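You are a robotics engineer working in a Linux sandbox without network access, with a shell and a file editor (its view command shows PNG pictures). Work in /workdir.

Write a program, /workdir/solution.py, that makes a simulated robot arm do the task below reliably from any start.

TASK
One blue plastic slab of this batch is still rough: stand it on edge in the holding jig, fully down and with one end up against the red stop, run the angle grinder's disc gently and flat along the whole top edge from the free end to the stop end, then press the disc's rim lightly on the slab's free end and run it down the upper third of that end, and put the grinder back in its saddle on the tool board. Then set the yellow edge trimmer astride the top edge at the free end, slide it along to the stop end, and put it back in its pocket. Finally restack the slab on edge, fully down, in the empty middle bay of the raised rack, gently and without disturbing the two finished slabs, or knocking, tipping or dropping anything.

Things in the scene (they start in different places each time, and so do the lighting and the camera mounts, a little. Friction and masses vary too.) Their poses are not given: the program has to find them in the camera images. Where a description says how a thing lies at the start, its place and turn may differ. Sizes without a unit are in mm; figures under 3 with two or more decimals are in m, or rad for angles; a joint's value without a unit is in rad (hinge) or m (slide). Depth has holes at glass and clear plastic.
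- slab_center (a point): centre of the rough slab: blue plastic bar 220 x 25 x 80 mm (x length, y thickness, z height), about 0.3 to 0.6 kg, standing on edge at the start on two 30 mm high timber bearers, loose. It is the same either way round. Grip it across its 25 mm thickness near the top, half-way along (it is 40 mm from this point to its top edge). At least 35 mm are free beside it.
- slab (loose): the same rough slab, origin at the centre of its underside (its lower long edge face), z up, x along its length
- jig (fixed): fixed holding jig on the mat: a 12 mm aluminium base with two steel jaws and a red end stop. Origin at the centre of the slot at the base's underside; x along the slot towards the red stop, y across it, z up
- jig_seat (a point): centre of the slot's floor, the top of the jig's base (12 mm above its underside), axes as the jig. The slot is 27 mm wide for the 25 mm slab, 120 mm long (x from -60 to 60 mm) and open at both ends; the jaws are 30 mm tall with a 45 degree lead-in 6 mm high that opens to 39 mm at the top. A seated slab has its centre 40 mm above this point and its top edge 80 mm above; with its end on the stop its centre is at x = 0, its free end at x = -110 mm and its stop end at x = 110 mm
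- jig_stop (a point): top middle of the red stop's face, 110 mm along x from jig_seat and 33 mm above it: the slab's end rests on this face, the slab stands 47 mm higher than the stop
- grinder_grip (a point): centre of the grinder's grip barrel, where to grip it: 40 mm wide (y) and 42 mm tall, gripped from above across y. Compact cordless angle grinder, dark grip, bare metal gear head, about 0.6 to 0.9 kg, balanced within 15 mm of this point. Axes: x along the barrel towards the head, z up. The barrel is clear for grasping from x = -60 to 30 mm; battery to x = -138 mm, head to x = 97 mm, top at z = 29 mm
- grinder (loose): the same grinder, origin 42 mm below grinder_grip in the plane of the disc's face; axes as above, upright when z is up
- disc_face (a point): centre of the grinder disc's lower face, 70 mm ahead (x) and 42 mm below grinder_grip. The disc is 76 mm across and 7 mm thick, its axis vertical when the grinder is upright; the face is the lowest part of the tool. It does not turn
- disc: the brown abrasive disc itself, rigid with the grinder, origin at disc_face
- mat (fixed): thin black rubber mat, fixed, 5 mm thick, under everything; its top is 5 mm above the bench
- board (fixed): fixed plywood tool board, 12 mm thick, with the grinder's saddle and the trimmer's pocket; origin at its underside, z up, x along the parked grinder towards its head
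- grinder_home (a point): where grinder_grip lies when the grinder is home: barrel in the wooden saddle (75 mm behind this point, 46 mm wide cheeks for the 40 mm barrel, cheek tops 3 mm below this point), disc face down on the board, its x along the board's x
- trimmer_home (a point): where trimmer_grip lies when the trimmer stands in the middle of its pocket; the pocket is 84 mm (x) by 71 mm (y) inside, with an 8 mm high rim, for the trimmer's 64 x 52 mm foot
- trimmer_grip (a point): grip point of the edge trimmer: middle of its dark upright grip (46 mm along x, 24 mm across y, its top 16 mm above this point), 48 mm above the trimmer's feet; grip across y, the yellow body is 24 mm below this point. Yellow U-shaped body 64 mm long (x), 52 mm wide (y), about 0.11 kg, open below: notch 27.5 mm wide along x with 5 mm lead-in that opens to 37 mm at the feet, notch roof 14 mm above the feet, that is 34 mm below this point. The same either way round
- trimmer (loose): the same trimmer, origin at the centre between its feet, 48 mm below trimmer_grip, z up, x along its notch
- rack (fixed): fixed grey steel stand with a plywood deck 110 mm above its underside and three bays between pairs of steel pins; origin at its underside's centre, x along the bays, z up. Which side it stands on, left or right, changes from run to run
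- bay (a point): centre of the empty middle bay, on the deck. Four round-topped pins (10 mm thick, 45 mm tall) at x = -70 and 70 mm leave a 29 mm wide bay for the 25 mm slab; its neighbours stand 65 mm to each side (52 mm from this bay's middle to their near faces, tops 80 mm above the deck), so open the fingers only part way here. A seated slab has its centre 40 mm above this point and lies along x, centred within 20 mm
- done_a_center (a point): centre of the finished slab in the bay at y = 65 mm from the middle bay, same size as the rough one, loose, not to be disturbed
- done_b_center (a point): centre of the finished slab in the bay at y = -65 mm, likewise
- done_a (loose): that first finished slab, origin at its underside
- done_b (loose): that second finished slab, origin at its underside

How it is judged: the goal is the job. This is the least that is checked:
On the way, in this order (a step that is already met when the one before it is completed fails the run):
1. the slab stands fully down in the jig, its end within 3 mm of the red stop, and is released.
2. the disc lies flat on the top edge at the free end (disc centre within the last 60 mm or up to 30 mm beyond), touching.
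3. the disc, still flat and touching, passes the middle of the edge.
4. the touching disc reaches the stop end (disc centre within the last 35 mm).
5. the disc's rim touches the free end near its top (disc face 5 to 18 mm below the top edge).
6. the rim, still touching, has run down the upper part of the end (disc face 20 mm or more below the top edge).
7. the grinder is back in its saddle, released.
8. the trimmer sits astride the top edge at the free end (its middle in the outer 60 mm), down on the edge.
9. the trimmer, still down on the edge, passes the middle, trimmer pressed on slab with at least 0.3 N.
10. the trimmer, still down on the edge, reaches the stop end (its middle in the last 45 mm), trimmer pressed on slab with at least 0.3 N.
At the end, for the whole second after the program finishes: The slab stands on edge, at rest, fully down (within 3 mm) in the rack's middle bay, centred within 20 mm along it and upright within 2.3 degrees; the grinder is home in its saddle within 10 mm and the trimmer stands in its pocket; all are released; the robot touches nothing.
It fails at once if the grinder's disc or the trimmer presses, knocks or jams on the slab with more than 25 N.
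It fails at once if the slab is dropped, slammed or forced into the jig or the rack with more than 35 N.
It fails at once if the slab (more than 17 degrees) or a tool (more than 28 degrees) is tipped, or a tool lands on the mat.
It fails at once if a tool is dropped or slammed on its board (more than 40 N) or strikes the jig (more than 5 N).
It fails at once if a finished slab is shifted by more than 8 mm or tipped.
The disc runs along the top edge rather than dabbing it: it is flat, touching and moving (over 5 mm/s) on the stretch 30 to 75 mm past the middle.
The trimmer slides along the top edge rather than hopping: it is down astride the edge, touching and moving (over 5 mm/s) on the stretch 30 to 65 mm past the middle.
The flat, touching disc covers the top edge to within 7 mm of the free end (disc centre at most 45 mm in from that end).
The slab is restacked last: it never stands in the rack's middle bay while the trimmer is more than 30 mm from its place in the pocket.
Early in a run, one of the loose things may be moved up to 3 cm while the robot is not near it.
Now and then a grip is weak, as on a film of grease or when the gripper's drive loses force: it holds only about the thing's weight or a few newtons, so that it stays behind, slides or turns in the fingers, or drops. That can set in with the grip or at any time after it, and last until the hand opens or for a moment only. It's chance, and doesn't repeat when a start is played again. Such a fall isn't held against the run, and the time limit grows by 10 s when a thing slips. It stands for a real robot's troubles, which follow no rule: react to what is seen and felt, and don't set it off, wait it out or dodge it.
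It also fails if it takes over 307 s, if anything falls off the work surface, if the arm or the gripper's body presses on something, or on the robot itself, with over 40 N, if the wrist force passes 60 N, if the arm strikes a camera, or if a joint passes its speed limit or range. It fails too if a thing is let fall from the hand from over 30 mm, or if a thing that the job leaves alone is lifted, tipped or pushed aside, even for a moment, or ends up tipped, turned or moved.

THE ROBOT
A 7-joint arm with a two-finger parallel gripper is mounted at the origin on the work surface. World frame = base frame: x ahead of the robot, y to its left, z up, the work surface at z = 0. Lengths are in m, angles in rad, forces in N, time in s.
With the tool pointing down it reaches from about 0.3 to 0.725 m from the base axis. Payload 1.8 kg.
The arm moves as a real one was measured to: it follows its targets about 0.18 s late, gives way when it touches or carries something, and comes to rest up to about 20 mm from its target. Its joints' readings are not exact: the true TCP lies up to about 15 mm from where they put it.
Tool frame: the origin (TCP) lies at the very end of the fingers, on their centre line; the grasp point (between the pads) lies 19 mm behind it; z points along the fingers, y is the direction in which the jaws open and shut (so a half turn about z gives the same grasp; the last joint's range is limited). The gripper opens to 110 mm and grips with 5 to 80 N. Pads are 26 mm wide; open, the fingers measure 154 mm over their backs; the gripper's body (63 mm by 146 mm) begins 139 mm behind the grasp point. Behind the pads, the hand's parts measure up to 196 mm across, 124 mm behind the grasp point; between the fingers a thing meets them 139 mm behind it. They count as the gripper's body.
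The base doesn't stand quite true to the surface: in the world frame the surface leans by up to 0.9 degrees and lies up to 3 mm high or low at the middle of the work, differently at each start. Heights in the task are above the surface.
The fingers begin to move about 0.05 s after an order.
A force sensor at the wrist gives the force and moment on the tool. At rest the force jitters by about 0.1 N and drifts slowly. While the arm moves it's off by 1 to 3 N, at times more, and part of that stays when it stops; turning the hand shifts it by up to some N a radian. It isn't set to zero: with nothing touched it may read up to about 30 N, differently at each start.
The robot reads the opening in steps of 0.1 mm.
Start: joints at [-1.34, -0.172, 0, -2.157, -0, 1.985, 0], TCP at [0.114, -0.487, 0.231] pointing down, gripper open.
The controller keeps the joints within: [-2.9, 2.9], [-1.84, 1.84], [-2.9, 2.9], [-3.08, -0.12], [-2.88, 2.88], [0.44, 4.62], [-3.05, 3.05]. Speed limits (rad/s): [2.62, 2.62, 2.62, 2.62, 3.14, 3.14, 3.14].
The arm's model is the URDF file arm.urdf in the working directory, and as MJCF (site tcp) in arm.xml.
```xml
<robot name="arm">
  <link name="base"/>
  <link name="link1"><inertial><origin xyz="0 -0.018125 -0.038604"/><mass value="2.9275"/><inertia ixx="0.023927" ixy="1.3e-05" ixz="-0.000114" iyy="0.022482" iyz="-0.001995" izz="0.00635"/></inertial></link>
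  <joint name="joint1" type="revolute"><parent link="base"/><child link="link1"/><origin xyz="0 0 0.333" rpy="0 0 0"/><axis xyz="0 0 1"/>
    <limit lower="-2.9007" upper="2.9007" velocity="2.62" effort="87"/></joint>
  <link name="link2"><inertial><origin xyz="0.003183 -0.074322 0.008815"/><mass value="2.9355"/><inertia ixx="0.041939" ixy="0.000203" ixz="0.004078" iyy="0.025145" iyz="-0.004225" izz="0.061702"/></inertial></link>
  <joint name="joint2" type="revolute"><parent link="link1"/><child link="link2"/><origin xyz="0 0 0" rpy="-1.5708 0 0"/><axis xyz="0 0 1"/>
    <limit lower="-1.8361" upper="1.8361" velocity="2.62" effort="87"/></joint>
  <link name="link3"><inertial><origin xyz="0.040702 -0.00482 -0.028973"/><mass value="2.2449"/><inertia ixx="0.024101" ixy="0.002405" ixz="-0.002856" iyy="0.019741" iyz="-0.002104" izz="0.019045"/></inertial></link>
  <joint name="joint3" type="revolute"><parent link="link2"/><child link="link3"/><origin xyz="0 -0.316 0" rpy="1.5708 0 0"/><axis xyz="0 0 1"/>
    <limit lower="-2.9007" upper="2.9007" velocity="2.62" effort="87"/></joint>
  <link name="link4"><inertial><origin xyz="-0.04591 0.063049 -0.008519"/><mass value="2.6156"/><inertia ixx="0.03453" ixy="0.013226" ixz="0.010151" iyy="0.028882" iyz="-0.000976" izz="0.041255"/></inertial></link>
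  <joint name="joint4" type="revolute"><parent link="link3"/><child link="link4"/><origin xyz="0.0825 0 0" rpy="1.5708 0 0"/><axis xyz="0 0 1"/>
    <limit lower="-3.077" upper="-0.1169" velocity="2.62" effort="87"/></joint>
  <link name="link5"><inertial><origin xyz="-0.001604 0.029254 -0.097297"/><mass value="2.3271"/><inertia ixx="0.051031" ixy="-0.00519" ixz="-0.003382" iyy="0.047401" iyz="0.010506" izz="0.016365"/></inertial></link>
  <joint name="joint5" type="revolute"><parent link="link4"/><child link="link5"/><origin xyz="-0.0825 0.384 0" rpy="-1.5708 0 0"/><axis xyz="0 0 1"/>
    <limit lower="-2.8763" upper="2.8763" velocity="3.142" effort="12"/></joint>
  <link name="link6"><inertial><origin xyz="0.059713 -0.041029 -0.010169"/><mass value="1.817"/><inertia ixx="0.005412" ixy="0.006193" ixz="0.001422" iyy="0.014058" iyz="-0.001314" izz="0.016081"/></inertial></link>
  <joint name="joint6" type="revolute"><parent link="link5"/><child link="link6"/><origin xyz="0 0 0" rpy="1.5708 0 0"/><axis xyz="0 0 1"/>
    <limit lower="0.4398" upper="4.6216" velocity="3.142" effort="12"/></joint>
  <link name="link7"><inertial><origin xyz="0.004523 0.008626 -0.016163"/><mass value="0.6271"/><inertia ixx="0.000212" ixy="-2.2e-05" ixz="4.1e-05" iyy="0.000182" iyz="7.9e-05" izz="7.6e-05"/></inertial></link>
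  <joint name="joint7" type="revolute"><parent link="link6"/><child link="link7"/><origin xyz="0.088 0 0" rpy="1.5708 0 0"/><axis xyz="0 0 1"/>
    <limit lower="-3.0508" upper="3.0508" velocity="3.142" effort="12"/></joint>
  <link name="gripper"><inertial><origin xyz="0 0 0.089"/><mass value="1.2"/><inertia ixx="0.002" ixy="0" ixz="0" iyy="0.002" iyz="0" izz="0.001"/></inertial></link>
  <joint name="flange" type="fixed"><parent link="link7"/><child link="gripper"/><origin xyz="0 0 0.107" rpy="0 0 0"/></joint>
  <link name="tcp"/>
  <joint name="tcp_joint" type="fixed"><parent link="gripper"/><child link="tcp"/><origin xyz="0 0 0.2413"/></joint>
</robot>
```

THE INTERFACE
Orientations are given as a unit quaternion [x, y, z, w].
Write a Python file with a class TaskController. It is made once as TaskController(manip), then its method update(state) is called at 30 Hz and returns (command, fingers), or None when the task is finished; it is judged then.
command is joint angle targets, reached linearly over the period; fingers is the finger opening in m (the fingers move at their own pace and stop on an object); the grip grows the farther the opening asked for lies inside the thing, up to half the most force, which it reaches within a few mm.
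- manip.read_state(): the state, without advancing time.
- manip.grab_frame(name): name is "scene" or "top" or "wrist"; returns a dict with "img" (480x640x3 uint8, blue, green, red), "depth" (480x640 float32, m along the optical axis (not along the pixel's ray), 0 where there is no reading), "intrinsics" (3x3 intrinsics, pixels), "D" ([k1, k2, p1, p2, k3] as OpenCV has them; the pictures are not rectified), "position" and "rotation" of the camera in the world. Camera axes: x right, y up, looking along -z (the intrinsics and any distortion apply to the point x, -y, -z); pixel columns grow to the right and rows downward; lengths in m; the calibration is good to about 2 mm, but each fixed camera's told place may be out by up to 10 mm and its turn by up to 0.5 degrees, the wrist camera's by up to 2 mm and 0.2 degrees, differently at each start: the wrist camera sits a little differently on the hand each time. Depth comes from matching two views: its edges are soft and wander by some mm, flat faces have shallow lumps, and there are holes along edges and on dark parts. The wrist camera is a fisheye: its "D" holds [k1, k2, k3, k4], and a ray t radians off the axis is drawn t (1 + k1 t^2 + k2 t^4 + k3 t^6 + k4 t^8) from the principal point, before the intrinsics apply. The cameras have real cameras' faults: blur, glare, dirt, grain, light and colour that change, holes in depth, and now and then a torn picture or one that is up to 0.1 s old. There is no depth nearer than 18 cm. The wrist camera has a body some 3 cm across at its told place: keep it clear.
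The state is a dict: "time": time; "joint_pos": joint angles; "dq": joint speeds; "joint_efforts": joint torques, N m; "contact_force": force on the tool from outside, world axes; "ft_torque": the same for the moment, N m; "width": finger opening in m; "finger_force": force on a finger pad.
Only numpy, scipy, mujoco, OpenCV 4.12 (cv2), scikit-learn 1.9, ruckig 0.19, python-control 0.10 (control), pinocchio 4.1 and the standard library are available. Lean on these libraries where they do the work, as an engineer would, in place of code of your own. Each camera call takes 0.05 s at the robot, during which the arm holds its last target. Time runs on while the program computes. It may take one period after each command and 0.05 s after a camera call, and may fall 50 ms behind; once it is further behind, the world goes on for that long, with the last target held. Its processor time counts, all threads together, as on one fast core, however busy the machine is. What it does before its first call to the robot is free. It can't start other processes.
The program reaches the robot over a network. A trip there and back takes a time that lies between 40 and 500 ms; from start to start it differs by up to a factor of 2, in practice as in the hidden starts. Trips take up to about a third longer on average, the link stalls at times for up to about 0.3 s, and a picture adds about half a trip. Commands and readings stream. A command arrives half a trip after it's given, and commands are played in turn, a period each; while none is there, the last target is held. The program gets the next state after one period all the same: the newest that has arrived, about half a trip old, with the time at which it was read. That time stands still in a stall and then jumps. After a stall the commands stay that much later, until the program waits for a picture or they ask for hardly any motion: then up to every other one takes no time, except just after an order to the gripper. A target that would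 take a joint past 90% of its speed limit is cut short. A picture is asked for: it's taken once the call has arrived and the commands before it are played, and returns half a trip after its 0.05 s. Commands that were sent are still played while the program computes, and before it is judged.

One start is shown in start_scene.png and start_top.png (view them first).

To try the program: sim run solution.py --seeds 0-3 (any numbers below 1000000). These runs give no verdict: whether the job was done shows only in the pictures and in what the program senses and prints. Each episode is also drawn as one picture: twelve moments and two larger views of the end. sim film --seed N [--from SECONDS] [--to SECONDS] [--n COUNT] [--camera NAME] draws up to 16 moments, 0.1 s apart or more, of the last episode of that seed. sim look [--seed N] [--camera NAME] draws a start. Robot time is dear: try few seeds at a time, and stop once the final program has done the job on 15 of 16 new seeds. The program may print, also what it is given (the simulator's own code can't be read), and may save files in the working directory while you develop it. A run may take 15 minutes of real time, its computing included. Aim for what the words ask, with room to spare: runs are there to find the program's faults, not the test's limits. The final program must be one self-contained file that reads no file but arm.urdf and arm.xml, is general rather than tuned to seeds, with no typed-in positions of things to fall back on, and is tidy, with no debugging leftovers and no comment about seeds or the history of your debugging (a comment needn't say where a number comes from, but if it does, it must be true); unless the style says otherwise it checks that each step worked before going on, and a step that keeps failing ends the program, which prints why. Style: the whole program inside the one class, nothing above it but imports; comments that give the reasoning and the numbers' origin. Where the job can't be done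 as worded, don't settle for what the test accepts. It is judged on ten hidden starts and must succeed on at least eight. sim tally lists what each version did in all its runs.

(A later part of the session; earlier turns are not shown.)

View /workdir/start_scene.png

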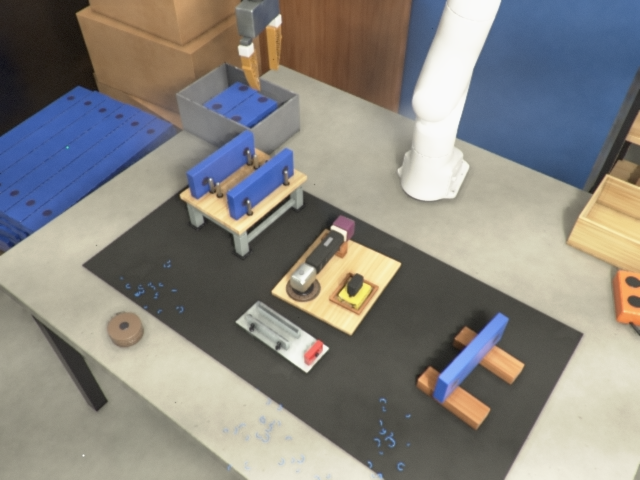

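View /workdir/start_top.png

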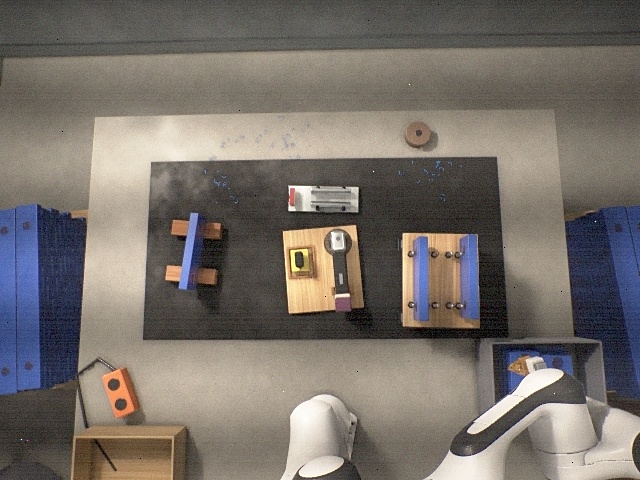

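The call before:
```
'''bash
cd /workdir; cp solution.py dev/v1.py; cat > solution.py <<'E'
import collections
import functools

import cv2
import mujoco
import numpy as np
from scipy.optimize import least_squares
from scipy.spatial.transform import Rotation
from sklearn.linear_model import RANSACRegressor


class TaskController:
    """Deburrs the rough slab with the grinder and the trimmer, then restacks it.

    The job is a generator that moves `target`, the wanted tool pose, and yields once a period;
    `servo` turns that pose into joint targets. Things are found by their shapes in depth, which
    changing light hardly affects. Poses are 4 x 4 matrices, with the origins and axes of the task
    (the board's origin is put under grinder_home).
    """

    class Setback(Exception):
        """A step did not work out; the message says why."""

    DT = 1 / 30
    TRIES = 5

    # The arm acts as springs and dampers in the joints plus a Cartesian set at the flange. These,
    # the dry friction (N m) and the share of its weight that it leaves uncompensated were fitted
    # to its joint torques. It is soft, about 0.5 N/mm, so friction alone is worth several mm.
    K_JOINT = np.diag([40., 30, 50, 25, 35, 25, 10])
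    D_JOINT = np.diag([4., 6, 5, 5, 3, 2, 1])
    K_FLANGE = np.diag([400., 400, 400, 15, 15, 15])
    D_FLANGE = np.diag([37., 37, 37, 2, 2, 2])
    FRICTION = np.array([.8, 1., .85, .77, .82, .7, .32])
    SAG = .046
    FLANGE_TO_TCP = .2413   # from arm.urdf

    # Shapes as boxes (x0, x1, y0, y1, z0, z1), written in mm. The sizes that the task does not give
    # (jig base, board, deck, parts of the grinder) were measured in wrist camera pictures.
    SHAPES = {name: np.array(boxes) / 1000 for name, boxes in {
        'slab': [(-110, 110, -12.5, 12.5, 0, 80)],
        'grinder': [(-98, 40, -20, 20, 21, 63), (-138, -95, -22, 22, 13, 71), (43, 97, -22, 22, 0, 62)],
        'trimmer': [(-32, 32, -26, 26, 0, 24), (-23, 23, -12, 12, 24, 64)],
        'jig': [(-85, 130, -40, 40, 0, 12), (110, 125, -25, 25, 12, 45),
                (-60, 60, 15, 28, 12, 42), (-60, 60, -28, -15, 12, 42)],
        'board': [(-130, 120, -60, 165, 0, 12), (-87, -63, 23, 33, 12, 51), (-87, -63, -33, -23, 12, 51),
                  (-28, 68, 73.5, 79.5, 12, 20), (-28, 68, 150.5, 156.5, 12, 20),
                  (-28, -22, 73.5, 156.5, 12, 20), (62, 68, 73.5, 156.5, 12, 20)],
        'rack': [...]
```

        yield from self.travel(self.pose(*up * .03) @ start)
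        yield from self.move(start, .15)
        yield from self.settle()
        zero = self.force()
        yield from self.touch(along, .01, .007, 2)
        yield from self.rub(along, 3, zero, -up, .018, .012, self.DISC)
        yield from self.leave(-along * .015)
        self.check_grip()

    def trim_top(self):
        # The notch roof is 14 mm above the feet. The 64 mm body overhangs each end by 7 mm.
        edge = self.top_edge()
        along, up = edge[:3, 0], edge[:3, 2]
        zero = yield from self.place(edge @ self.pose(-.085, 0, -.014), .03)
        yield from self.rub(-up, 3.5, zero, along, .17, .04, np.array([0, 0, .014]))
        yield from self.leave(up * .032)
        self.check_grip()

    def grinder_stance(self, stations):
        """The tool pose that puts the disc on the first (x, z) station of the top edge's frame.

        The disc is round, so the barrel may point anywhere but over the slab. It is turned to keep
        clear of the rack and the trimmer at all the stations, within reach.
        """
        edge, points, options = self.top_edge(), self.moving_points(), []
        for yaw in np.radians(np.arange(-110, 111, 10)):
            poses = [edge @ self.pose(x, 0, z, yaw) @ self.pose(*-self.DISC) @ self.grip for x, z in stations]
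            reach = max(np.hypot(*pose[:2, 3]) for pose in poses)
            twist = max(abs(self.twist(pose)) for pose in poses)
            gap = self.clearance(np.vstack([self.apply(pose, points) for pose in poses]), 'slab')
            if reach < .78 and twist < 2.7 and gap > .003:
                options.append((min(gap, .025) - .002 * twist - .3 * max(reach - .71, 0), poses[0]))
        if not options:
            raise self.Setback('there is no room for the grinder')
        return max(options, key=lambda option: option[0])[1]

    # ------------------------------------------------------------------ gripping

    def pick(self, name, refuges=()):
        """Grip a thing that has just been found, and lift it a little to see that it comes along."""
        grasp, pose = self.GRASPS[name], self.poses[name]
        grip = self.pose(grasp.tcp[0], 0, grasp.tcp[1]) @ self.DOWN
        up, drop = pose[:3, 2], grasp.top + .008 - grasp.tcp[1]
        self.opening = grasp.opening
        yield from self.move(pose @ self.pose(z=drop) @ grip)
        yield from self.settle()
        empty = self.force()
        if (yield from self.approach(-up, drop, .05, 5)):
            raise self.Setback(f'the fingers hit something on the way down to the {name}')

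        # Close slowly so as not to knock it, to 12 mm inside it for the full gripping force.
        self.yielding = np.eye(6)
        for opening in np.linspace(grasp.opening, grasp.width - .012, 15):
            self.opening = opening
            yield
        yield from self.wait(.4)
        yield from self.until(lambda: self.state['finger_force'] > 35, .7)
        grip[[0, 2], 3] = (np.linalg.inv(pose) @ self.tool())[[0, 2], 3]   # the fingers centre it in y
        self.held, self.grip = name, grip
        if self.state['finger_force'] < 30 or abs(self.state['width'] - grasp.width) > .006:
            yield from self.release()
            raise self.Setback(f'the fingers have no firm hold on the {name}')

        if name == 'slab':
            if self.stands_in(name, 'jig', (.02, .005, .01)):
                pose = self.pose(*-.004 * self.poses['jig'][:3, 0]) @ pose   # off the stop as it rises
            self.refuges = [(pose, .05), *refuges]
        else:
            self.refuges = [(self.seat(name), self.SEATS[name].hover)]
        self.grip_width, self.grip_sound, self.weight = self.state['width'], True, grasp.weight
        self.yielding = np.zeros((6, 6))
        yield from self.move(self.raised(pose, .012) @ grip, .06)
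        yield from self.settle(.004)
        self.check_grip()
        self.weight = np.clip((empty - self.force())[2], .6 * grasp.weight, 1.4 * grasp.weight)

    def grip_trouble(self):
        """A sound grip keeps its width and force exactly; they change when the thing slides."""
        if self.grip_width is None:
            return None
        name, closed = self.held, self.grip_width - self.state['width']
        if closed > .006:
            self.forget_grip()
            return f'the {name} has slipped out of the fingers'
        if self.grip_sound and (abs(closed) > .0003 or self.state['finger_force'] < 20):
            self.grip_sound = False
            return f'the grip on the {name} is giving way'
        return None

    def thing(self):
        return self.tool() @ np.linalg.inv(self.grip)

    def measure_grip(self):
        """Update how the thing sits in the fingers, where it can slide and pitch; says if it has."""
        grasp, picture = self.GRASPS[self.held], self.picture('wrist')
        change = self.fit_top(self.seen_from(picture, self.thing()), self.held, roll=False)
        if change is None:
            return False
        stations = grasp.front + np.arange(-.02, .03, .0005)
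        probes = np.stack(np.broadcast_arrays(stations, [[-.004], [0], [.004]], grasp.top), axis=-1)
        heights = self.heights_behind(self.seen_from(picture, self.thing() @ change), probes)
        past_front = (heights < grasp.top - .005).sum(axis=0) >= 2
        if past_front.any():
            change = change @ self.pose(x=stations[past_front.argmax()] - grasp.front)
        # Smaller shifts are within what the depth wanders by in a sound grip.
        moved = abs(change[0, 3]) > .006 or abs(change[2, 3]) > .0025 or self.tilt(change) > 0
        if moved:
            self.grip = np.linalg.inv(change) @ self.grip
        return moved

    def check_grip(self):
        if self.measure_grip():
            raise self.Setback(f'the {self.held} has moved in the fingers')

    def lower(self, seat, hover, force):
        """Carry the held thing over a seat and let it down; gives the force read while it hung free."""
        x, y, z = (np.linalg.inv(seat) @ self.thing())[:3, 3]
        if np.hypot(x, y) < .012 and z < hover:
            hover = max(z, 0)
            yield from self.move(seat @ self.pose(z=hover) @ self.grip, .1)
        else:
            yield from self.travel(seat @ self.pose(z=hover) @ self.grip)
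        yield from self.settle()
        if self.measure_grip():
            self.grip_sound = False
            yield from self.move(seat @ self.pose(z=hover) @ self.grip, .1)
            yield from self.settle()
        zero = self.force()
        # 20 mm of overtravel stretches the arm's spring enough to reach the force.
        yield from self.approach(-seat[:3, 2], hover + .02, .03, force, slow=.023, give=seat[:3, 1])
        return zero

    def place(self, seat, hover):
        zero = yield from self.lower(seat, hover, 3.5)
        if not self.grip_sound:
            raise self.Setback(f'the {self.held} has moved in the fingers')
        if abs((np.linalg.inv(seat) @ self.thing())[2, 3]) > .004:
            raise self.Setback(f'the {self.held} does not go down into its place')
        return zero

    def forget_grip(self):
        self.poses[self.held] = self.thing()
        self.held, self.grip_width, self.weight, self.push = None, None, 0., np.zeros(6)

    def release(self):
        """Hand the weight over and slacken the arm first, so that nothing jumps as the fingers open."""
        grasp, up = self.GRASPS[self.held], self.thing()[:3, 2]
        self.forget_grip()
        self.anchor(self.tool())
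        self.yielding = np.eye(6)
        yield from self.wait(.3)
        self.opening = grasp.opening
        yield from self.wait(.3)
        yield from self.until(lambda: self.state['width'] > grasp.opening - .004, 2)
        yield from self.leave(up * (grasp.top - grasp.tcp[1] + .03))

    # ------------------------------------------------------------------ contact

    def force(self, samples=5):
        return np.mean([state['contact_force'] for state in list(self.states)[-samples:]], axis=0)

    def approach(self, direction, distance, speed, force, slow=None, give=None):
        """Go on until `force` resists, and say whether it did.

        The last `slow` of the way is taken at 12 mm/s; before that the force may be twice as high,
        to ride over a lead-in. Along `give` the hand follows sideways forces into the slot.
        """
        zero, left, velocity, waited = self.force(), distance, 0., 0
        slow = 0. if slow is None else slow
        while waited < 10:   # the arm and its readings are up to 10 periods behind
            felt = self.force(3) - zero
            if -felt @ direction > (2 * force if left > slow > 0 else force):
                return True
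            if self.fresh:
                braking = min(np.sqrt(.3 * left), np.sqrt(.012 ** 2 + .2 * max(left - slow, 0)))
                velocity = min(speed, velocity + .15 * self.DT, braking)
                step = min(velocity * self.DT, left)
                left -= step
                waited += step < 1e-5
                self.advance(step * direction)
                if give is not None:
                    self.advance(give * .0025 * self.DT * self.deadband(felt @ give, 1, 3))
            yield
        return False

    def touch(self, direction, gap, tolerance, force):
        """Bring the disc against the slab, which should be `gap` away."""
        start = self.target[:3, 3]
        touched = yield from self.approach(direction, gap + .02, .012, force)
        if not touched or abs((self.tool()[:3, 3] - start) @ direction - gap) > tolerance:
            raise self.Setback('the disc does not meet the slab where it should')

    def bear(self, direction, force):
        """Swap the stretch of the arm's spring along `direction` for a set force."""
        stretch = (self.target - self.tool())[:3, 3] @ direction
        self.anchor(self.pose(*-stretch * direction) @ self.target)
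        self.yielding[:3, :3] = np.outer(direction, direction)
        self.push = np.r_[force * direction, 0, 0, 0]

    def rub(self, direction, force, zero, along, distance, speed, point):
        """Press a point of the held tool on the slab with a regulated force while sliding it along."""
        self.bear(direction, force)
        lever = self.apply(self.thing(), point) - self.tool()[:3, 3]
        start, effort, velocity, left, light = self.tool()[:3, 3], force, 0., distance, 0
        for tick in range(int((distance / speed + 5) / self.DT)):
            felt = (zero - self.force(3)) @ direction
            if self.fresh:
                effort = np.clip(effort + 1.2 * self.DT * (force - felt), force - 4, force + 5)
            self.push = effort * np.r_[direction, np.cross(lever, direction)]
            if tick > 18:   # the force has had time to build up
                light += self.fresh and felt < .7
                if light > 5 or felt > 14:
                    raise self.Setback(f'the {self.held} does not run evenly on the slab')
                # Drag holds the arm some mm back, so the end is judged by where it really is.
                if (self.tool()[:3, 3] - start) @ along > distance - .001:
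                    return
                velocity = min(speed, velocity + .1 * self.DT, np.sqrt(.008 ** 2 + .12 * max(left, 0)))
                left -= velocity * self.DT
                self.advance(velocity * self.DT * along)
            yield
        raise self.Setback(f'the {self.held} sticks on the slab')

    def leave(self, step):
        """End a contact by moving off it."""
        self.push, self.yielding, self.trim = np.zeros(6), np.zeros((6, 6)), np.zeros(7)
        yield from self.move(self.pose(*step) @ self.target, .12)

    # ------------------------------------------------------------------ free motion

    def wait(self, seconds):
        yield from range(round(seconds / self.DT))

    def until(self, condition, seconds):
        for _ in self.wait(seconds):
            if condition():
                return
            yield

    def settle(self, tolerance=.0012):
        def arrived():
            still = all(np.abs(state['dq']).max() < .02 for state in list(self.states)[-4:])
            return still and np.linalg.norm((self.tool() - self.target)[:3, 3]) < tolerance
        yield from self.wait(.3)
        yield from self.until(arrived, 1.2)

    def advance(self, step):
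        self.target = self.pose(*step) @ self.target

    def move(self, goal, speed=.35):
        """A minimum-jerk move: its peak speed is 1.875 d / T and its peak acceleration 5.8 d / T^2."""
        start, path, zero = self.target, self.between(self.target, goal), self.force()
        distance = np.linalg.norm((goal - start)[:3, 3])
        turn = max(abs(self.twist(goal) - self.twist(start)), 2 * np.linalg.norm((goal - start)[:3, 2]))
        seconds = max(1.875 * distance / speed, np.sqrt(5.8 * distance / .8),
                      1.875 * turn / 1.7, np.sqrt(5.8 * turn / 4), .3)
        for u in np.linspace(0, 1, int(seconds / self.DT) + 2)[1:]:
            if np.linalg.norm(self.force(3) - zero) > 20:   # more than any weight or contact of the job
                raise self.Setback('the hand has run into something')
            self.target = path(u ** 3 * (10 - 15 * u + 6 * u * u))
            yield

    def between(self, start, goal):
        """The path between two tool poses: it swings round the base, and never takes the last joint
        through its stops."""
        first, last = (np.array([np.hypot(*pose[:2, 3]), self.bearing(pose), pose[2, 3], self.twist(pose)])
                       for pose in (start, goal))
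        lean, final_lean = ((self.pose(yaw=-self.heading(pose)) @ pose)[:3, :3] for pose in (start, goal))
        turn = Rotation.from_matrix(final_lean @ lean.T).as_rotvec()

        def path(share):
            radius, bearing, height, twist = first + share * (last - first)
            pose = self.pose(radius * np.cos(bearing), radius * np.sin(bearing), height, bearing + twist)
            pose[:3, :3] = pose[:3, :3] @ Rotation.from_rotvec(share * turn).as_matrix() @ lean
            return pose
        return path

    def travel(self, goal):
        """Up, across and down, at the lowest height that clears everything on the way by 14 mm."""
        if not .27 < np.hypot(*goal[:2, 3]) < .8 or abs(self.twist(goal)) > 2.9:
            raise self.Setback('the place is out of reach')
        start, points, shares = self.target, self.moving_points(), np.linspace(0, 1, 30)
        path = self.between(start, goal)
        swept = np.array([self.apply(path(share), points) for share in shares])
        heights = np.array([start[2, 3], goal[2, 3]])
        for level in heights.min() + np.arange(0, .3, .01):
            lifts = np.maximum(level - heights, 0)
            raised = swept + np.outer(np.interp(shares, (0, 1), lifts), (0, 0, 1))[:, None]
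            if self.clearance(raised.reshape(-1, 3)) > .014:
                break
        else:
            raise self.Setback('there is no clear way')
        if lifts[0] > 0:
            yield from self.move(self.raised(start, lifts[0]))
        yield from self.move(self.raised(goal, lifts[1]))
        if lifts[1] > 0:
            yield from self.move(goal, .2)

    def moving_points(self):
        """Points on the undersides of the hand and of what it holds, in the tool frame."""
        def undersides(boxes):
            return np.vstack([np.stack(np.meshgrid(np.linspace(x0, x1, 2 + int((x1 - x0) / .015)),
                                                   np.linspace(y0, y1, 2 + int((y1 - y0) / .015)), z0),
                                       axis=-1).reshape(-1, 3) for x0, x1, y0, y1, z0, *_ in boxes])
        # From the task: the fingers add 22 mm a side, the parts 143 mm above the tips add 43 mm.
        half = max(self.opening, self.state['width']) / 2
        hand = [(-.013, .013, -half - .022, half + .022, 0), (-.032, .032, -half - .043, half + .043, .135),
                (-.032, .032, -.073, .073, .158)]
        points = self.apply(self.DOWN, undersides(hand))
        if self.held:
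            body = undersides(self.SHAPES[self.held])
            if self.held == 'grinder':
                angles = np.linspace(0, 2 * np.pi, 24)
                rim = self.DISC + self.DISC_RADIUS * np.c_[np.cos(angles), np.sin(angles), 0 * angles]
                body = np.r_[body, rim]
            points = np.r_[points, self.apply(np.linalg.inv(self.grip), body)]
        return points

    def distances(self, points, ignore=None):
        """From each point to the nearest thing whose place is known."""
        squares = np.full(len(points), np.inf)
        for name, pose in self.poses.items():
            if name not in (self.held, ignore):
                local = self.apply(np.linalg.inv(pose), points)
                for box in self.SHAPES[name]:
                    gaps = local - np.clip(local, box[::2], box[1::2])
                    squares = np.minimum(squares, np.einsum('ij,ij->i', gaps, gaps))
        return np.sqrt(squares)

    def clearance(self, points, ignore=None):
        return self.distances(points, ignore).min()

    # ------------------------------------------------------------------ finding things

    def survey(self):
        """Find everything roughly with the top camera, then exactly with the wrist camera."""
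        self.poses = {}
        view = self.view('top', (.5, 0), .5)   # the middle of the arm's reach
        for name, base in (('rack', 0), ('board', 0), ('jig', 0), ('slab', .03)):
            symmetric = name in ('rack', 'slab')
            yaws = np.radians(np.arange(0, 180 if symmetric else 360, 7.5))
            score, pose = self.match(view, name, base, (0, 0), (.25, .55), yaws)
            if score < .3:   # true matches score 0.5 to 0.9
                raise self.Setback(f'the top camera does not find the {name}')
            self.set_pose(name, self.outward(pose) if symmetric else pose)
        self.poses['bearers'] = self.poses['slab'] @ self.pose(z=-.03)
        yield from self.calibrate()

    def set_pose(self, name, pose):
        """Note where a thing is at the start, with what stands on it."""
        self.poses[name] = pose
        if name == 'rack':
            self.poses['finished slabs'] = pose
        if name == 'board':
            self.poses.update(grinder=self.seat('grinder'), trimmer=self.seat('trimmer'))

    def calibrate(self):
        """Fit the joint offsets and the camera mount that make all sightings of the fixtures agree.

        Two heights over the board, both hand turns over the jig and the rack off to one side tell
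        these errors apart. What is left is some tenths of a mm, instead of up to 15 mm.
        """
        names = ('jig', 'board', 'rack')
        jig, board, rack = (self.poses[name] for name in names)
        tour = [('board', board @ self.pose(-.03, .05), .27), ('board', board, .13)]
        tour += [('jig', stand, .11) for stand in sorted((jig, jig @ self.pose(yaw=np.pi)), key=self.twist)]
        rack_first = abs(self.bearing(rack) - self.bearing(self.target)) < abs(
            self.bearing(board) - self.bearing(self.target))
        tour.insert(0 if rack_first else len(tour), ('rack', rack, .24))
        sightings = []
        for name, stand, height in tour:
            self.locate((yield from self.look(stand, height)), name)
            sightings.append((name, self.state['joint_pos'], np.linalg.inv(self.tool()) @ self.poses[name]))

        def unpack(x):
            # Offsets in the first and last joints only turn the world and the camera mount.
            mat = self.rigid((0, 0, x[11]), (x[12], x[13], 0))
            poses = {name: mat @ self.pose(a, b, 0, yaw) for name, (a, b, yaw) in zip(names, x[14:].reshape(3, 3))}
            return np.r_[0, x[:5], 0], self.rigid(x[5:8], x[8:11]), poses

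        def misfit(x):
            # In units of a sighting's scatter, and of the sizes that the errors can have.
            joint_error, mount_error, poses = unpack(x)
            gaps = np.array([np.linalg.inv(poses[name]) @ self.kinematics(q + joint_error)[0] @ mount_error @ seen
                             for name, q, seen in sightings])
            turns = Rotation.from_matrix(gaps[:, :3, :3]).as_rotvec() / (.0012, .0012, .004)
            sizes = np.repeat([.012, .0012, .002], [5, 3, 3])
            return np.r_[gaps[:, :3, 3].ravel() / .0006, turns.ravel(), x[:11] / sizes]

        places = [(*self.poses[name][:2, 3], self.heading(self.poses[name])) for name in names]
        fit = least_squares(misfit, np.r_[np.zeros(14), np.ravel(places)], method='lm', ftol=1e-4)
        if np.abs(fit.fun).max() > 5:
            raise self.Setback('the sightings of the fixtures do not agree')
        self.joint_error, mount_error, poses = unpack(fit.x)
        self.mount = mount_error @ self.mount
        self.anchor(self.kinematics(self.q_ref + self.joint_error)[0])
        for name in names:
            self.set_pose(name, poses[name])

    def look(self, pose, height):
        """Hover over a pose with the fingers out of the way, and take a wrist view.

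        Each setback moves the viewpoint a little, in case glare had made a hole in the depth.
        """
        self.opening = self.WIDE_OPEN
        level = self.pose(*pose[:3, 3], self.heading(pose)) if self.tilt(pose) > .05 else pose
        yield from self.travel(level @ self.pose(-.012 * (self.setbacks % 3), 0, height) @ self.DOWN)
        yield from self.settle(.003)
        return self.view('wrist', pose[:2, 3], .3)

    def find(self, name, fixture=None):
        """Locate a loose thing where it was last, or else search round there from higher up."""
        height = self.GRASPS[name].top + .05
        view = yield from self.look(self.poses[name], height)
        try:
            self.locate(view, name)
        except self.Setback:
            last = self.poses[name]
            view = yield from self.look(last, max(height, .3 - last[2, 3]))
            yaws = self.heading(last) + np.radians(np.arange(-90, 90, 7.5))
            # It may have come to rest on the mat or board, the bearers or jaws, the slab or the deck.
            score, pose = max((self.match(view, name, base, (0, 0), (.2, .2), yaws) for base in (.006, .04, .08, .11)),
                              key=lambda found: found[0])
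            if score < .3:
                raise self.Setback(f'the {name} is not standing anywhere near') from None
            self.poses[name] = pose if name == 'grinder' else self.outward(pose)
            view = yield from self.look(self.poses[name], height + .015)
            self.locate(view, name)
        if fixture and np.linalg.norm((self.poses[fixture] - self.poses[name])[:2, 3]) < .15:
            self.refine(view, fixture)

    def locate(self, view, name):
        """Find a thing within 60 mm and 18 degrees of where it is thought to be."""
        guess = np.linalg.inv(view['origin']) @ self.poses[name]
        loose = name in self.GRASPS
        yaws = self.heading(guess) + np.radians(np.arange(-18, 19, 3))
        if name == 'jig':   # from the top camera its two ends look much alike
            yaws = np.r_[yaws, yaws + np.pi]
        score, pose = self.match(view, name, guess[2, 3] if loose else 0, guess[:2, 3], (.06, .06), yaws)
        if loose:
            change = self.fit_top(self.seen_from(view, pose), name, roll=True)
            if change is None:
                raise self.Setback(f'the top of the {name} is not to be seen')
            pose = pose @ change
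        pose, share = self.fit_edges(view, name, pose)
        if score < .3 or share < .2:   # a third to three quarters of a true outline is seen
            raise self.Setback(f'the {name} is not where it was thought to be')
        self.poses[name] = pose

    def refine(self, view, name):
        """Touch up a fixture's pose from the view at hand, so that its errors cancel."""
        known = np.linalg.inv(view['origin']) @ self.poses[name]
        pose, share = self.fit_edges(view, name, view['origin'] @ self.pose(*known[:2, 3], 0, self.heading(known)))
        if share > .25 and np.linalg.norm((pose - self.poses[name])[:3, 3]) < .004:
            self.poses[name] = pose

    # ------------------------------------------------------------------ depth pictures

    def picture(self, camera):
        """A frame with its camera's pose ('eye', optical axes) and its points in that frame."""
        frame = dict(self.manip.grab_frame(camera))
        lens = np.array(frame['intrinsics'], float), np.array(frame['D'], float)
        eye = self.rigid(frame['position'], Rotation.from_quat(frame['rotation']).as_rotvec()) @ self.DOWN
        if camera not in self.rays:
            pixels = np.mgrid[:480, :640][::-1].reshape(2, -1).T[:, None].astype(float)
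            undistort = cv2.fisheye.undistortPoints if camera == 'wrist' else cv2.undistortPoints
            x, y = undistort(pixels, *lens)[:, 0].T
            rays = np.c_[x, y, np.ones_like(x)]
            rays[np.hypot(x, y) > 2.5] = np.nan   # the fisheye's rim is too coarse to use
            self.rays[camera] = rays.reshape(480, 640, 3).astype(np.float32)
        if camera == 'wrist':
            self.state = self.manip.read_state()
            if self.mount is None:
                self.mount = np.linalg.inv(self.tool()) @ eye
            eye = self.tool() @ self.mount
        local = self.rays[camera] * np.where(frame['depth'] > 0, frame['depth'], np.float32('nan'))[..., None]
        return {'image': frame['img'], 'lens': lens, 'eye': eye, 'local': local}

    def seen_from(self, picture, origin):
        """The picture with its points put into the frame `origin`."""
        transform = (np.linalg.inv(origin) @ picture['eye']).astype(np.float32)
        return {**picture, 'origin': origin, 'points': self.apply(transform, picture['local'])}

    def view(self, camera, centre, radius):
        """A picture whose points are measured from the mat round `centre`, which is not quite level."""
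        picture = self.picture(camera)
        if camera == 'wrist':
            x, y, z = self.seen_from(picture, self.tool())['points'].transpose(2, 0, 1)
            fingers = (np.abs(x) < .03) & (np.abs(np.abs(y) - self.state['width'] / 2 - .012) < .022) & (z < .012)
            picture['local'][fingers] = np.nan
        points = self.apply(picture['eye'], picture['local'][::4, ::4]) - np.r_[centre, 0]
        low = (np.hypot(points[..., 0], points[..., 1]) < radius) & (np.abs(points[..., 2]) < .035)
        if low.sum() < 200:
            raise self.Setback(f'the {camera} camera does not see the mat')
        brightness = cv2.blur(picture['image'].max(axis=2), (5, 5))[::4, ::4]
        dark = points[low & (brightness <= np.median(brightness[low]))]
        (sx, sy), height = self.fit_plane(dark[:, :2], dark[:, 2], .0015 if camera == 'wrist' else .003)
        return self.seen_from(picture, self.rigid((*centre, height), (sy, -sx, 0)))

    @staticmethod
    def fit_plane(places, heights, tolerance):
        plane = RANSACRegressor(residual_threshold=tolerance, random_state=0).fit(places, heights).estimator_
        for _ in range(3):
            close = np.abs(plane.predict(places) - heights) < 1.3 * tolerance
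            plane.fit(places[close], heights[close])
        return plane.coef_, plane.intercept_

    def outline(self, name):
        """A thing as it shows from above at the start, with what stands on it."""
        boxes = [self.SHAPES[name]]
        if name == 'rack':
            boxes.append(self.SHAPES['finished slabs'])
        if name == 'board':
            boxes += [self.SHAPES[tool] + np.repeat(self.SEATS[tool].offset, 2) for tool in ('grinder', 'trimmer')]
        return np.vstack(boxes)

    def match(self, view, name, base, centre, reach, yaws):
        """Slide and turn a thing's outline over the view's height map; gives a score and the pose.

        The score is 1 - (squared height error) / (squared height), with unseen cells counting 0.
        """
        boxes, margin = self.outline(name), .012
        half = int((np.hypot(np.abs(boxes[:, :2]).max(), np.abs(boxes[:, 2:4]).max()) + margin) / self.CELL)
        steps = (np.array(reach) / self.CELL).astype(int)
        size, corner = 2 * (steps + half) + 1, centre - (steps + half) * self.CELL

        points = view['points'].reshape(-1, 3)
        cells = (points[:, :2] - corner) / self.CELL + .5
        inside = (cells >= 0).all(axis=1) & (cells < size).all(axis=1) & (points[:, 2] < .23)
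        points, index = points[inside], np.ravel_multi_index(cells[inside].astype(int).T, size)
        heights = np.clip(points[:, 2] - base, 0, boxes[:, 5].max() + .02)
        if name in self.GRASPS:   # do not mistake another thing for it
            raised = np.flatnonzero(heights > .005)
            heights[raised[self.distances(self.apply(view['origin'], points[raised]), name) < .005]] = 0
        count, total = (np.bincount(index, weights, size.prod()).reshape(size) for weights in (None, heights))
        mean = total / np.maximum(count, 1)
        layers = np.dstack([count > 0, mean, mean ** 2]).astype(np.float32)

        x, y = np.mgrid[-half:half + 1, -half:half + 1] * self.CELL
        shape, mask = np.zeros((2, *x.shape))
        for x0, x1, y0, y1, _, top in boxes:
            outside = np.max([x0 - x, x - x1, y0 - y, y - y1], axis=0)
            shape = np.maximum(shape, top * np.clip(.5 - outside / self.CELL, 0, 1))
            mask[outside < margin] = 1
        power = np.mean(shape[mask > 0] ** 2)
        template = np.dstack([power - shape ** 2, 2 * shape, -mask]) * (mask / power / mask.sum())[..., None]

        found = []
        for yaw in yaws:
            turn = cv2.getRotationMatrix2D((half, half), np.degrees(yaw), 1)
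            turned = cv2.warpAffine(template.astype(np.float32), turn, x.shape)
            _, score, _, spot = cv2.minMaxLoc(cv2.matchTemplate(layers, turned, cv2.TM_CCORR))
            found.append((score, *(centre + (spot[::-1] - steps) * self.CELL), base, yaw))
        score, *place = max(found)
        return score, view['origin'] @ self.pose(*place)

    def fit_top(self, view, name, roll):
        """How a loose thing's top is raised and tilted in a view from its supposed frame; None if unseen."""
        grasp = self.GRASPS[name]
        x, y, z = view['points'].reshape(-1, 3).T
        strip = ((np.abs(y) < .007) & (x > grasp.rear) & (x < grasp.front - .008)
                 & (np.abs(z - grasp.top) < .028 + .5 * np.abs(x)))
        if strip.sum() < 50:
            return None
        slopes, height = self.fit_plane(np.c_[x, y][strip, :1 + roll], z[strip], .0015)
        # Lumps in the depth feign a rise of 2 to 3 mm across a face, and more on the grinder's
        # stepped back; a thing that tilts less than that is taken to be level.
        length = grasp.front - grasp.rear
        feigned = np.array([.007 if name == 'grinder' else .003, .003]) / (length, .014)
        slopes = np.append(slopes, 0)[:2]
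        pitch, lean = np.where(np.abs(slopes) > feigned, np.arctan(slopes), 0)
        return self.rigid((0, 0, height), (lean, -pitch, 0)) @ self.pose(z=-grasp.top)

    def heights_behind(self, view, points):
        """The height of whatever the wrist camera sees in the direction of each point."""
        local = self.apply(np.linalg.inv(view['eye']) @ view['origin'], points).reshape(-1, 1, 3)
        pixels = cv2.fisheye.distortPoints(local[..., :2] / local[..., 2:], *view['lens'])
        pixels = pixels.reshape(*points.shape[:2], 2).astype(np.float32)
        return cv2.remap(view['points'], pixels, None, cv2.INTER_LINEAR)[..., 2]

    def fit_edges(self, picture, name, pose):
        """Line up the rims of a thing's top faces with the steps in depth; gives the pose and the
        share of the rims that fits. The steps wander, but average out along a whole outline."""
        view, points, normals = self.seen_from(picture, pose), [], []
        for x0, x1, y0, y1, _, top in self.SHAPES[name]:
            for axis, (a, b), sides in ((0, (x0, x1), (y0, y1)), (1, (y0, y1), (x0, x1))):
                for along in np.linspace(a + .004, b - .004, max(3, int((b - a) / .005))):
                    for side, sign in zip(sides, (-1, 1)):
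                        points.append((side, along, top) if axis else (along, side, top))
                        normals.append((sign, 0, 0) if axis else (0, sign, 0))
        points, normals = np.array(points), np.array(normals, float)
        # Unknowns: x, y, yaw, and how much the blur shrinks every face.
        rows = np.c_[normals[:, :2], np.cross(points, normals)[:, 2], np.ones(len(points))]
        shift = np.eye(4)
        for span in (.024, .012, .006, .005, .005):
            offsets, pitch = np.linspace(-span, span, 33, retstep=True)
            probes = self.apply(shift, points[:, None] + offsets[:, None] * normals[:, None])
            above = self.heights_behind(view, probes) - probes[..., 2]
            drops = (above[:, :-1] > -.004) & (above[:, 1:] <= -.004)
            nearest = np.argmin(np.where(drops, np.abs(offsets[:-1]), np.inf), axis=1)
            inner = above[np.arange(len(points)), np.maximum(nearest - round(.002 / pitch), 0)]
            found = drops.any(axis=1) & (np.abs(inner) < .005)
            miss, weights = offsets[nearest] + pitch / 2, found.astype(float)
            for _ in range(5):
                step = np.linalg.solve((rows.T * weights) @ rows + np.diag([.1, .1, 1e-4, 1]), (rows.T * weights) @ miss)
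                weights = found / (1 + ((miss - rows @ step) / (span / 4)) ** 2)
            shift = shift @ self.pose(step[0], step[1], 0, step[2])
        return pose @ shift, weights.mean()

    # ------------------------------------------------------------------ arm servo

    def servo(self):
        """Joint targets that stretch the arm's springs by just the torque that the motion needs."""
        q, jacobian = self.solve_ik(self.target)
        dq = (q - self.q_ref) / self.DT
        ddq = np.clip((dq - self.dq_ref) / self.DT, -6, 6)
        self.q_ref, self.dq_ref = q, dq
        self.history.append(q)

        # The readings are 0.1 to 0.4 s behind, so compare them with the nearest point of that stretch.
        past = np.array(self.history)[:-3]
        errors = np.linspace(past[:-1], past[1:], 6).reshape(-1, 7) - self.state['joint_pos']
        error = errors[np.argmin(np.linalg.norm(errors, axis=1))]
        error = error - self.joint_step(jacobian, self.yielding @ jacobian @ error)

        flange = jacobian.copy()
        flange[:3] -= np.cross(jacobian[3:].T, self.FLANGE_TO_TCP * self.target[:3, 2]).T
        stiffness = self.K_JOINT + flange.T @ self.K_FLANGE @ flange
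        damping = self.D_JOINT + flange.T @ self.D_FLANGE @ flange

        # Each joint leans on its friction the way it has to go, just short of cancelling it, which
        # would make it hunt. A slow, leaking integrator takes up what the model misses.
        lean = .95 * self.FRICTION * np.clip(dq / .004 + np.clip(error / .001, -1.5, 1.5), -1, 1)
        if self.fresh and np.abs(dq).max() < .15:
            self.trim += 1.5 * self.DT * stiffness @ self.deadband(error, .0008, .005)
        self.trim *= 1 - self.DT / 4
        dynamics = self.inverse_dynamics(q, dq, ddq) - (1 - self.SAG) * self.inverse_dynamics(q)
        load = jacobian.T @ (self.push + (0, 0, self.weight, 0, 0, 0))
        command = q + np.linalg.solve(stiffness, damping @ dq + dynamics + lean + self.trim + load)
        return np.clip(command, self.model.jnt_range[:, 0] + .05, self.model.jnt_range[:, 1] - .05)

    def anchor(self, pose):
        """Restart the servo from a nearby pose, without taking the jump for a motion."""
        self.target = pose
        self.q_ref, self.dq_ref = self.solve_ik(pose)[0], np.zeros(7)
        self.history = collections.deque([self.q_ref] * 12, 12)
        self.yielding, self.trim = np.zeros((6, 6)), np.zeros(7)

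    def tool(self):
        return self.kinematics(self.state['joint_pos'] + self.joint_error)[0]

    def kinematics(self, q):
        self.data.qpos[:] = q
        mujoco.mj_kinematics(self.model, self.data)
        mujoco.mj_comPos(self.model, self.data)
        tool, jacobian = np.eye(4), np.zeros((6, 7))
        tool[:3, :3], tool[:3, 3] = self.data.site_xmat[0].reshape(3, 3), self.data.site_xpos[0]
        mujoco.mj_jacSite(self.model, self.data, jacobian[:3], jacobian[3:], 0)
        return tool, jacobian

    def inverse_dynamics(self, q, dq=0., ddq=0.):
        self.data.qpos[:], self.data.qvel[:], self.data.qacc[:] = q, dq, ddq
        mujoco.mj_inverse(self.model, self.data)
        return self.data.qfrc_inverse.copy()

    @staticmethod
    def joint_step(jacobian, motion):
        """The third joint stays put, so that a tool pose always has the same joint angles."""
        return np.insert(np.linalg.solve(np.delete(jacobian, 2, axis=1), motion), 2, 0.)

    def solve_ik(self, goal):
        q = self.q_ref
        for _ in range(20):
            tool, jacobian = self.kinematics(q + self.joint_error)
            error = np.r_[(goal - tool)[:3, 3], Rotation.from_matrix(goal[:3, :3] @ tool[:3, :3].T).as_rotvec()]
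            if np.abs(error).max() < 1e-6:
                return q, jacobian
            q = q + self.joint_step(jacobian, error)
        return self.q_ref, self.kinematics(self.q_ref + self.joint_error)[1]   # out of reach: stay

    # ------------------------------------------------------------------ geometry

    @staticmethod
    def pose(x=0., y=0., z=0., yaw=0.):
        c, s = np.cos(yaw), np.sin(yaw)
        return np.array([[c, -s, 0, x], [s, c, 0, y], [0, 0, 1, z], [0, 0, 0, 1.]])

    def rigid(self, position, rotation_vector):
        pose = self.pose(*position)
        pose[:3, :3] = Rotation.from_rotvec(rotation_vector).as_matrix()
        return pose

    def raised(self, pose, height):
        return self.pose(z=height) @ pose

    @staticmethod
    def apply(pose, points):
        return points @ pose[:3, :3].T + pose[:3, 3]

    @staticmethod
    def heading(pose):
        return np.arctan2(pose[1, 0], pose[0, 0])

    @staticmethod
    def bearing(pose):
        return np.arctan2(pose[1, 3], pose[0, 3])

    @staticmethod
    def tilt(pose):
        return np.hypot(pose[0, 2], pose[1, 2])

    def twist(self, pose):
        """Heading relative to the line from the base: the turn that the last joint has to supply."""
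        return (self.heading(pose) - self.bearing(pose) + np.pi) % (2 * np.pi) - np.pi

    def outward(self, pose):
        """Of the two poses of a thing that is the same either way round, the one facing away from the base."""
        return min(pose, pose @ self.pose(yaw=np.pi), key=lambda option: abs(self.twist(option)))

    @staticmethod
    def deadband(value, band, limit):
        return np.clip(value - np.clip(value, -band, band), -limit, limit)
E
sed -i '/^import functools/d' solution.py
cat > dev/wrap.py <<'E'

import pickle, time, traceback
_Base = TaskController
def _r(x,k=1e3): return np.round(np.asarray(x)*k,1)
class Noted(_Base):
    def note(s,*a): s._notes.append('%.1f '%s.state['time']+' '.join(map(str,a)))
    def match(s,v,n,*a):
        o=super().match(v,n,*a); s.note('  match',n,round(o[0],2),_r(o[1][:3,3]),round(a[0],3)); return o
    def fit_edges(s,p,n,pose):
        o=super().fit_edges(p,n,pose); s.note('  edges',n,round(o[1],2),_r(o[0][:3,3]),round(np.degrees(s.heading(o[0])),1)); return o
    def fit_top(s,v,n,roll):
        s._raw=None; o=super().fit_top(v,n,roll); s.note('  top',n,'look' if roll else 'hand',None if o is None else (_r(o[:3,3]),round(np.degrees(s.tilt(o)),1),'raw',np.degrees(np.arctan(s._raw[0])).round(1))); return o
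    def fit_plane(s,*a): s._raw=_Base.fit_plane(*a); return s._raw
    def measure_grip(s):
        g=s.grip.copy(); o=super().measure_grip()
        if o: s.note('MOVED',_r((s.grip-g)[:3,3]),round(np.degrees(s.tilt(s.grip)),1))
        return o
    def stands_in(s,n,seat,tol):
        o=super().stands_in(n,seat,tol); r=np.linalg.inv(s.seat(seat))@s.poses[n]
        if abs(r[:3,3]).max()<.04 and tol[0]<.015: s.note('stands',n,seat,o,_r(r[:3,3]),round(np.degrees(s.tilt(r)),1))
        return o
    def lower(s,seat,h,f):
        z=yield from super().lower(seat,h,f); s.note('lower',s.held,_r((np.linalg.inv(seat)@s.thing())[:3,3]),_r(s.force(2)-z,1)); return z
    def pick(s,n,*a):
        yield from super().pick(n,*a); s.note('picked',n,round(s.weight,1))
    def rub(s,d,f,zero,*a):
        e=np.linalg.inv(s.top_edge()); P=lambda:_r(s.apply(e@s.thing(),a[-1])); p0=P(); F=[]
        for _ in super().rub(d,f,zero,*a): F.append((zero-s.force(1))@d); yield
        s.note('rub',s.held,p0,P(),'F',_r([min(F[:19]),min(F[19:]),np.mean(F[19:]),max(F)],1),'tilt',round(np.degrees(s.tilt(e@s.thing())),1))
    def grinder_stance(s,st):
        o=super().grinder_stance(st); s.note('stance',round(np.degrees(s.heading(np.linalg.inv(s.top_edge())@o))),'r',round(np.hypot(*o[:2,3]),3),'gap',_r(s.clearance(s.apply(o,s.moving_points()),'slab'))); return o
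    def recover(s):
        s.note('RECOVER',s.held); yield from super().recover()
class TaskController(Noted):
    def __init__(s, manip):
        s._log=[]; s._fr=[]; s._notes=[]; me=s
        class P:
            def read_state(_): return manip.read_state()
            def grab_frame(_, n):
                f=manip.grab_frame(n); me._fr.append(dict(f,name=n,st=manip.read_state(),held=me.held,grip=None if me.grip is None else me.grip.copy(),poses=dict(me.poses),cal=(me.joint_error,me.mount))); return f
        super().__init__(P())
    def inject(s,st,out): return out
    def update(s,st):
        try: out=super().update(st)
        except Exception: s.note(traceback.format_exc()); print(traceback.format_exc()); out=None
        if out is not None: out=s.inject(st,out)
        if s.held and s._log and s._log[-1]['held'] and (abs(st['width']-s._log[-1]['width'])>.0002 or abs(st['finger_force']-s._log[-1]['finger_force'])>2): s.note('** finger',round(st['finger_force'],1),round(st['width']*1e3,1))
        if out is not None: s._log.append(dict(st,cmd=out[0],open=out[1],target=s.target.copy(),q_ref=s.q_ref,held=s.held,trim=s.trim.copy()))
        if not hasattr(s,'_fn'): s._fn='data/r_%d'%(time.time_ns()//10**6); s._n=0; print(s._fn)
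        if len(s._log)%30==0 or out is None:
            with open(s._fn+'.pkl','ab') as f: pickle.dump((s._log[s._n:],s._fr),f)
            s._n=len(s._log); s._fr=[]
            open(s._fn+'.txt','w').write('\n'.join(s._notes)+'\n')
        return out
E
python - <<'E'
s=open('dev/u.py').read(); s=s[:s.index('def ctrl(')]+'''def ctrl(frames):
    ns={}; exec(open('/workdir/solution.py').read()+open('/workdir/dev/wrap.py').read(),ns)
    class Mn:
        f=frames[0]
        def read_state(s): return s.f['st']
        def grab_frame(s,n): return s.f
    class C(ns['Noted']):
        def note(s,*a): print('  ',*a)
        def use(s,f):
            s.manip.f=f; s.state=f['st']
            if 'cal' in f: s.joint_error,s.mount=f['cal']; s.poses=dict(f['poses']); s.held=f['held']; s.grip=f['grip']
    return C(Mn())
'''
open('dev/u.py','w').write(s)
E
cat > dev/t4.py <<'E'
from u import *
import time
for fn in sorted(glob.glob('data/p2*'))[::2]:
    fr=pickle.load(open(fn,'rb')); c=ctrl(fr); c.calibrate=lambda:iter(()); t=time.process_time(); list(c.survey()); print(time.process_time()-t)
L,F=load('r_1799217236117'); c=ctrl(F)
for f in F[7:]:
    c.use(f)
    if f['held']: c.measure_grip()
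    else:
        p=c.tool()[:2,3]; n=min(c.GRASPS,key=lambda n:np.linalg.norm(c.poses[n][:2,3]-p))
        if np.linalg.norm(c.poses[n][:2,3]-p)<.03: t=time.process_time(); c.locate(c.view('wrist',p,.3),n); print(time.process_time()-t)
E
python dev/t4.py
```

```text
     match rack 0.7 [436.  328.    5.5] 0
     match board 0.9 [424.   -0.    5.6] 0
     match jig 0.83 [672.  -88.    9.2] 0
     match slab 0.58 [ 451.6 -348.    36.2] 0.03
4.744548562
     match rack 0.71 [400.  316.    3.3] 0
     match board 0.88 [ 420.  -108.    -2.1] 0
     match jig 0.83 [608.   72.   -0.5] 0
     match slab 0.6 [ 456.1 -272.4   25.7] 0.03
4.2903277079999995
     match rack 0.7 [ 436. -360.    8.] 0
     match board 0.88 [468.  -48.    7.3] 0
     match jig 0.74 [696.   68.    4.4] 0
     match slab 0.61 [492.4 332.   36.5] 0.03
4.268263458
     match rack 0.69 [384.  372.    3.1] 0
     match board 0.83 [468.   36.    5.4] 0
     match jig 0.82 [688.  -44.    4.4] 0
     match slab 0.61 [ 400.2 -287.7   38.8] 0.03
4.206494197999998
     match rack 0.71 [ 380. -320.    1.] 0
     match board 0.93 [428.   -8.    4.2] 0
     match jig 0.84 [640.   40.    1.7] 0
     match slab 0.6 [464.5 359.6  38.4] 0.03
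4.134229180000002
     match rack 0.7 [416.  344.    0.3] 0
     match board 0.91 [ 440.  -108.     1.8] 0
     match jig 0.81 [660.   96.    4.2] 0
     match slab 0.57 [ 491.6 -391.9   33.2] 0.03
4.097099997999997
     match slab 0.71 [500.3 332.1  36. ] 0.028
     top slab look (array([0. , 0. , 2.5]), np.float64(0.0), 'raw', array([-0. ,  0.6], dtype=float32))
     edges slab 0.58 [497.  331.2  38.5] -23.6
0.3639889650000008
     top slab hand (array([0. , 0. , 0.2]), np.float64(0.0), 'raw', array([-0.], dtype=float32))
     top slab hand (array([0., 0., 0.]), np.float64(0.0), 'raw', array([0.], dtype=float32))
     match slab 0.77 [698.2  73.1  17.9] 0.013
     top slab look (array([ 0. ,  0. , -0.5]), np.float64(0.0), 'raw', array([-0. , -0.3], dtype=float32))
     edges slab 0.79 [698.3  71.3  17.5] 93.9
0.18324946899999972
     match grinder 0.82 [471.2 -43.2  19.3] 0.012
     top grinder look (array([0. , 0. , 0.8]), np.float64(0.0), 'raw', array([-0.9, -1.2], dtype=float32))
     edges grinder 0.52 [470.2 -46.5  20.2] -4.5
0.20350203899999997
     top grinder hand (array([0. , 0. , 0.5]), np.float64(0.0), 'raw', array([-0.9], dtype=float32))
     top grinder hand (array([0. , 0. , 0.3]), np.float64(0.0), 'raw', array([-0.3], dtype=float32))
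     top grinder hand (array([ 0. ,  0. , -0.3]), np.float64(0.0), 'raw', array([1.1], dtype=float32))
     top grinder hand (array([0. , 0. , 0.1]), np.float64(0.0), 'raw', array([0.1], dtype=float32))
     top grinder hand (array([0., 0., 0.]), np.float64(0.0), 'raw', array([-0.2], dtype=float32))
     match grinder 0.85 [471.3 -47.8  20.5] 0.013
     top grinder look (array([ 0. ,  0. , -0.5]), np.float64(0.0), 'raw', array([-1.1, -0.1], dtype=float32))
     edges grinder 0.47 [470.7 -48.2  20. ] -4.8
0.22153063800000083
     match slab 0.78 [698.3  71.2  17.3] 0.012
     top slab look (array([0., 0., 0.]), np.float64(0.0), 'raw', array([ 0. , -0.2], dtype=float32))
     edges slab 0.77 [698.3  71.6  17.4] 93.9
0.179747282000001
     match trimmer 0.87 [504.4  65.8  19.2] 0.012
     top trimmer look (array([0. , 0. , 0.2]), np.float64(0.0), 'raw', array([-0.3, -1. ], dtype=float32))
     edges trimmer 0.72 [506.   64.9  19.4] -3.5
0.15883420000000115
     top trimmer hand (array([0. , 0. , 0.2]), np.float64(0.0), 'raw', array([0.1], dtype=float32))
     top trimmer hand (array([ 0. ,  0. , -0.1]), np.float64(0.0), 'raw', array([0.3], dtype=float32))
     top trimmer hand (array([0. , 0. , 0.2]), np.float64(0.0), 'raw', array([-0.2], dtype=float32))
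     match trimmer 0.88 [496.3  65.8  20.4] 0.013
     top trimmer look (array([ 0.,  0., -1.]), np.float64(0.0), 'raw', array([-0.6, -0.3], dtype=float32))
     edges trimmer 0.7 [500.2  65.   19.4] -4.0
0.15084518800000168
     match slab 0.78 [698.3  71.6  17.2] 0.012
     top slab look (array([0. , 0. , 0.4]), np.float64(0.0), 'raw', array([-0. ,  0.5], dtype=float32))
     edges slab 0.75 [698.4  71.6  17.7] 94.0
0.20749023000000122
     top slab hand (array([0. , 0. , 0.4]), np.float64(0.0), 'raw', array([0.], dtype=float32))
     top slab hand (array([0. , 0. , 0.1]), np.float64(0.0), 'raw', array([-0.1], dtype=float32))
     match slab 0.75 [ 442.1 -359.9  117.7] 0.111
     top slab look (array([ 0. ,  0. , -0.7]), np.float64(0.0), 'raw', array([ 0. , -0.1], dtype=float32))
     edges slab 0.69 [ 439.5 -359.7  117. ] -3.2
0.2073145870000026
```

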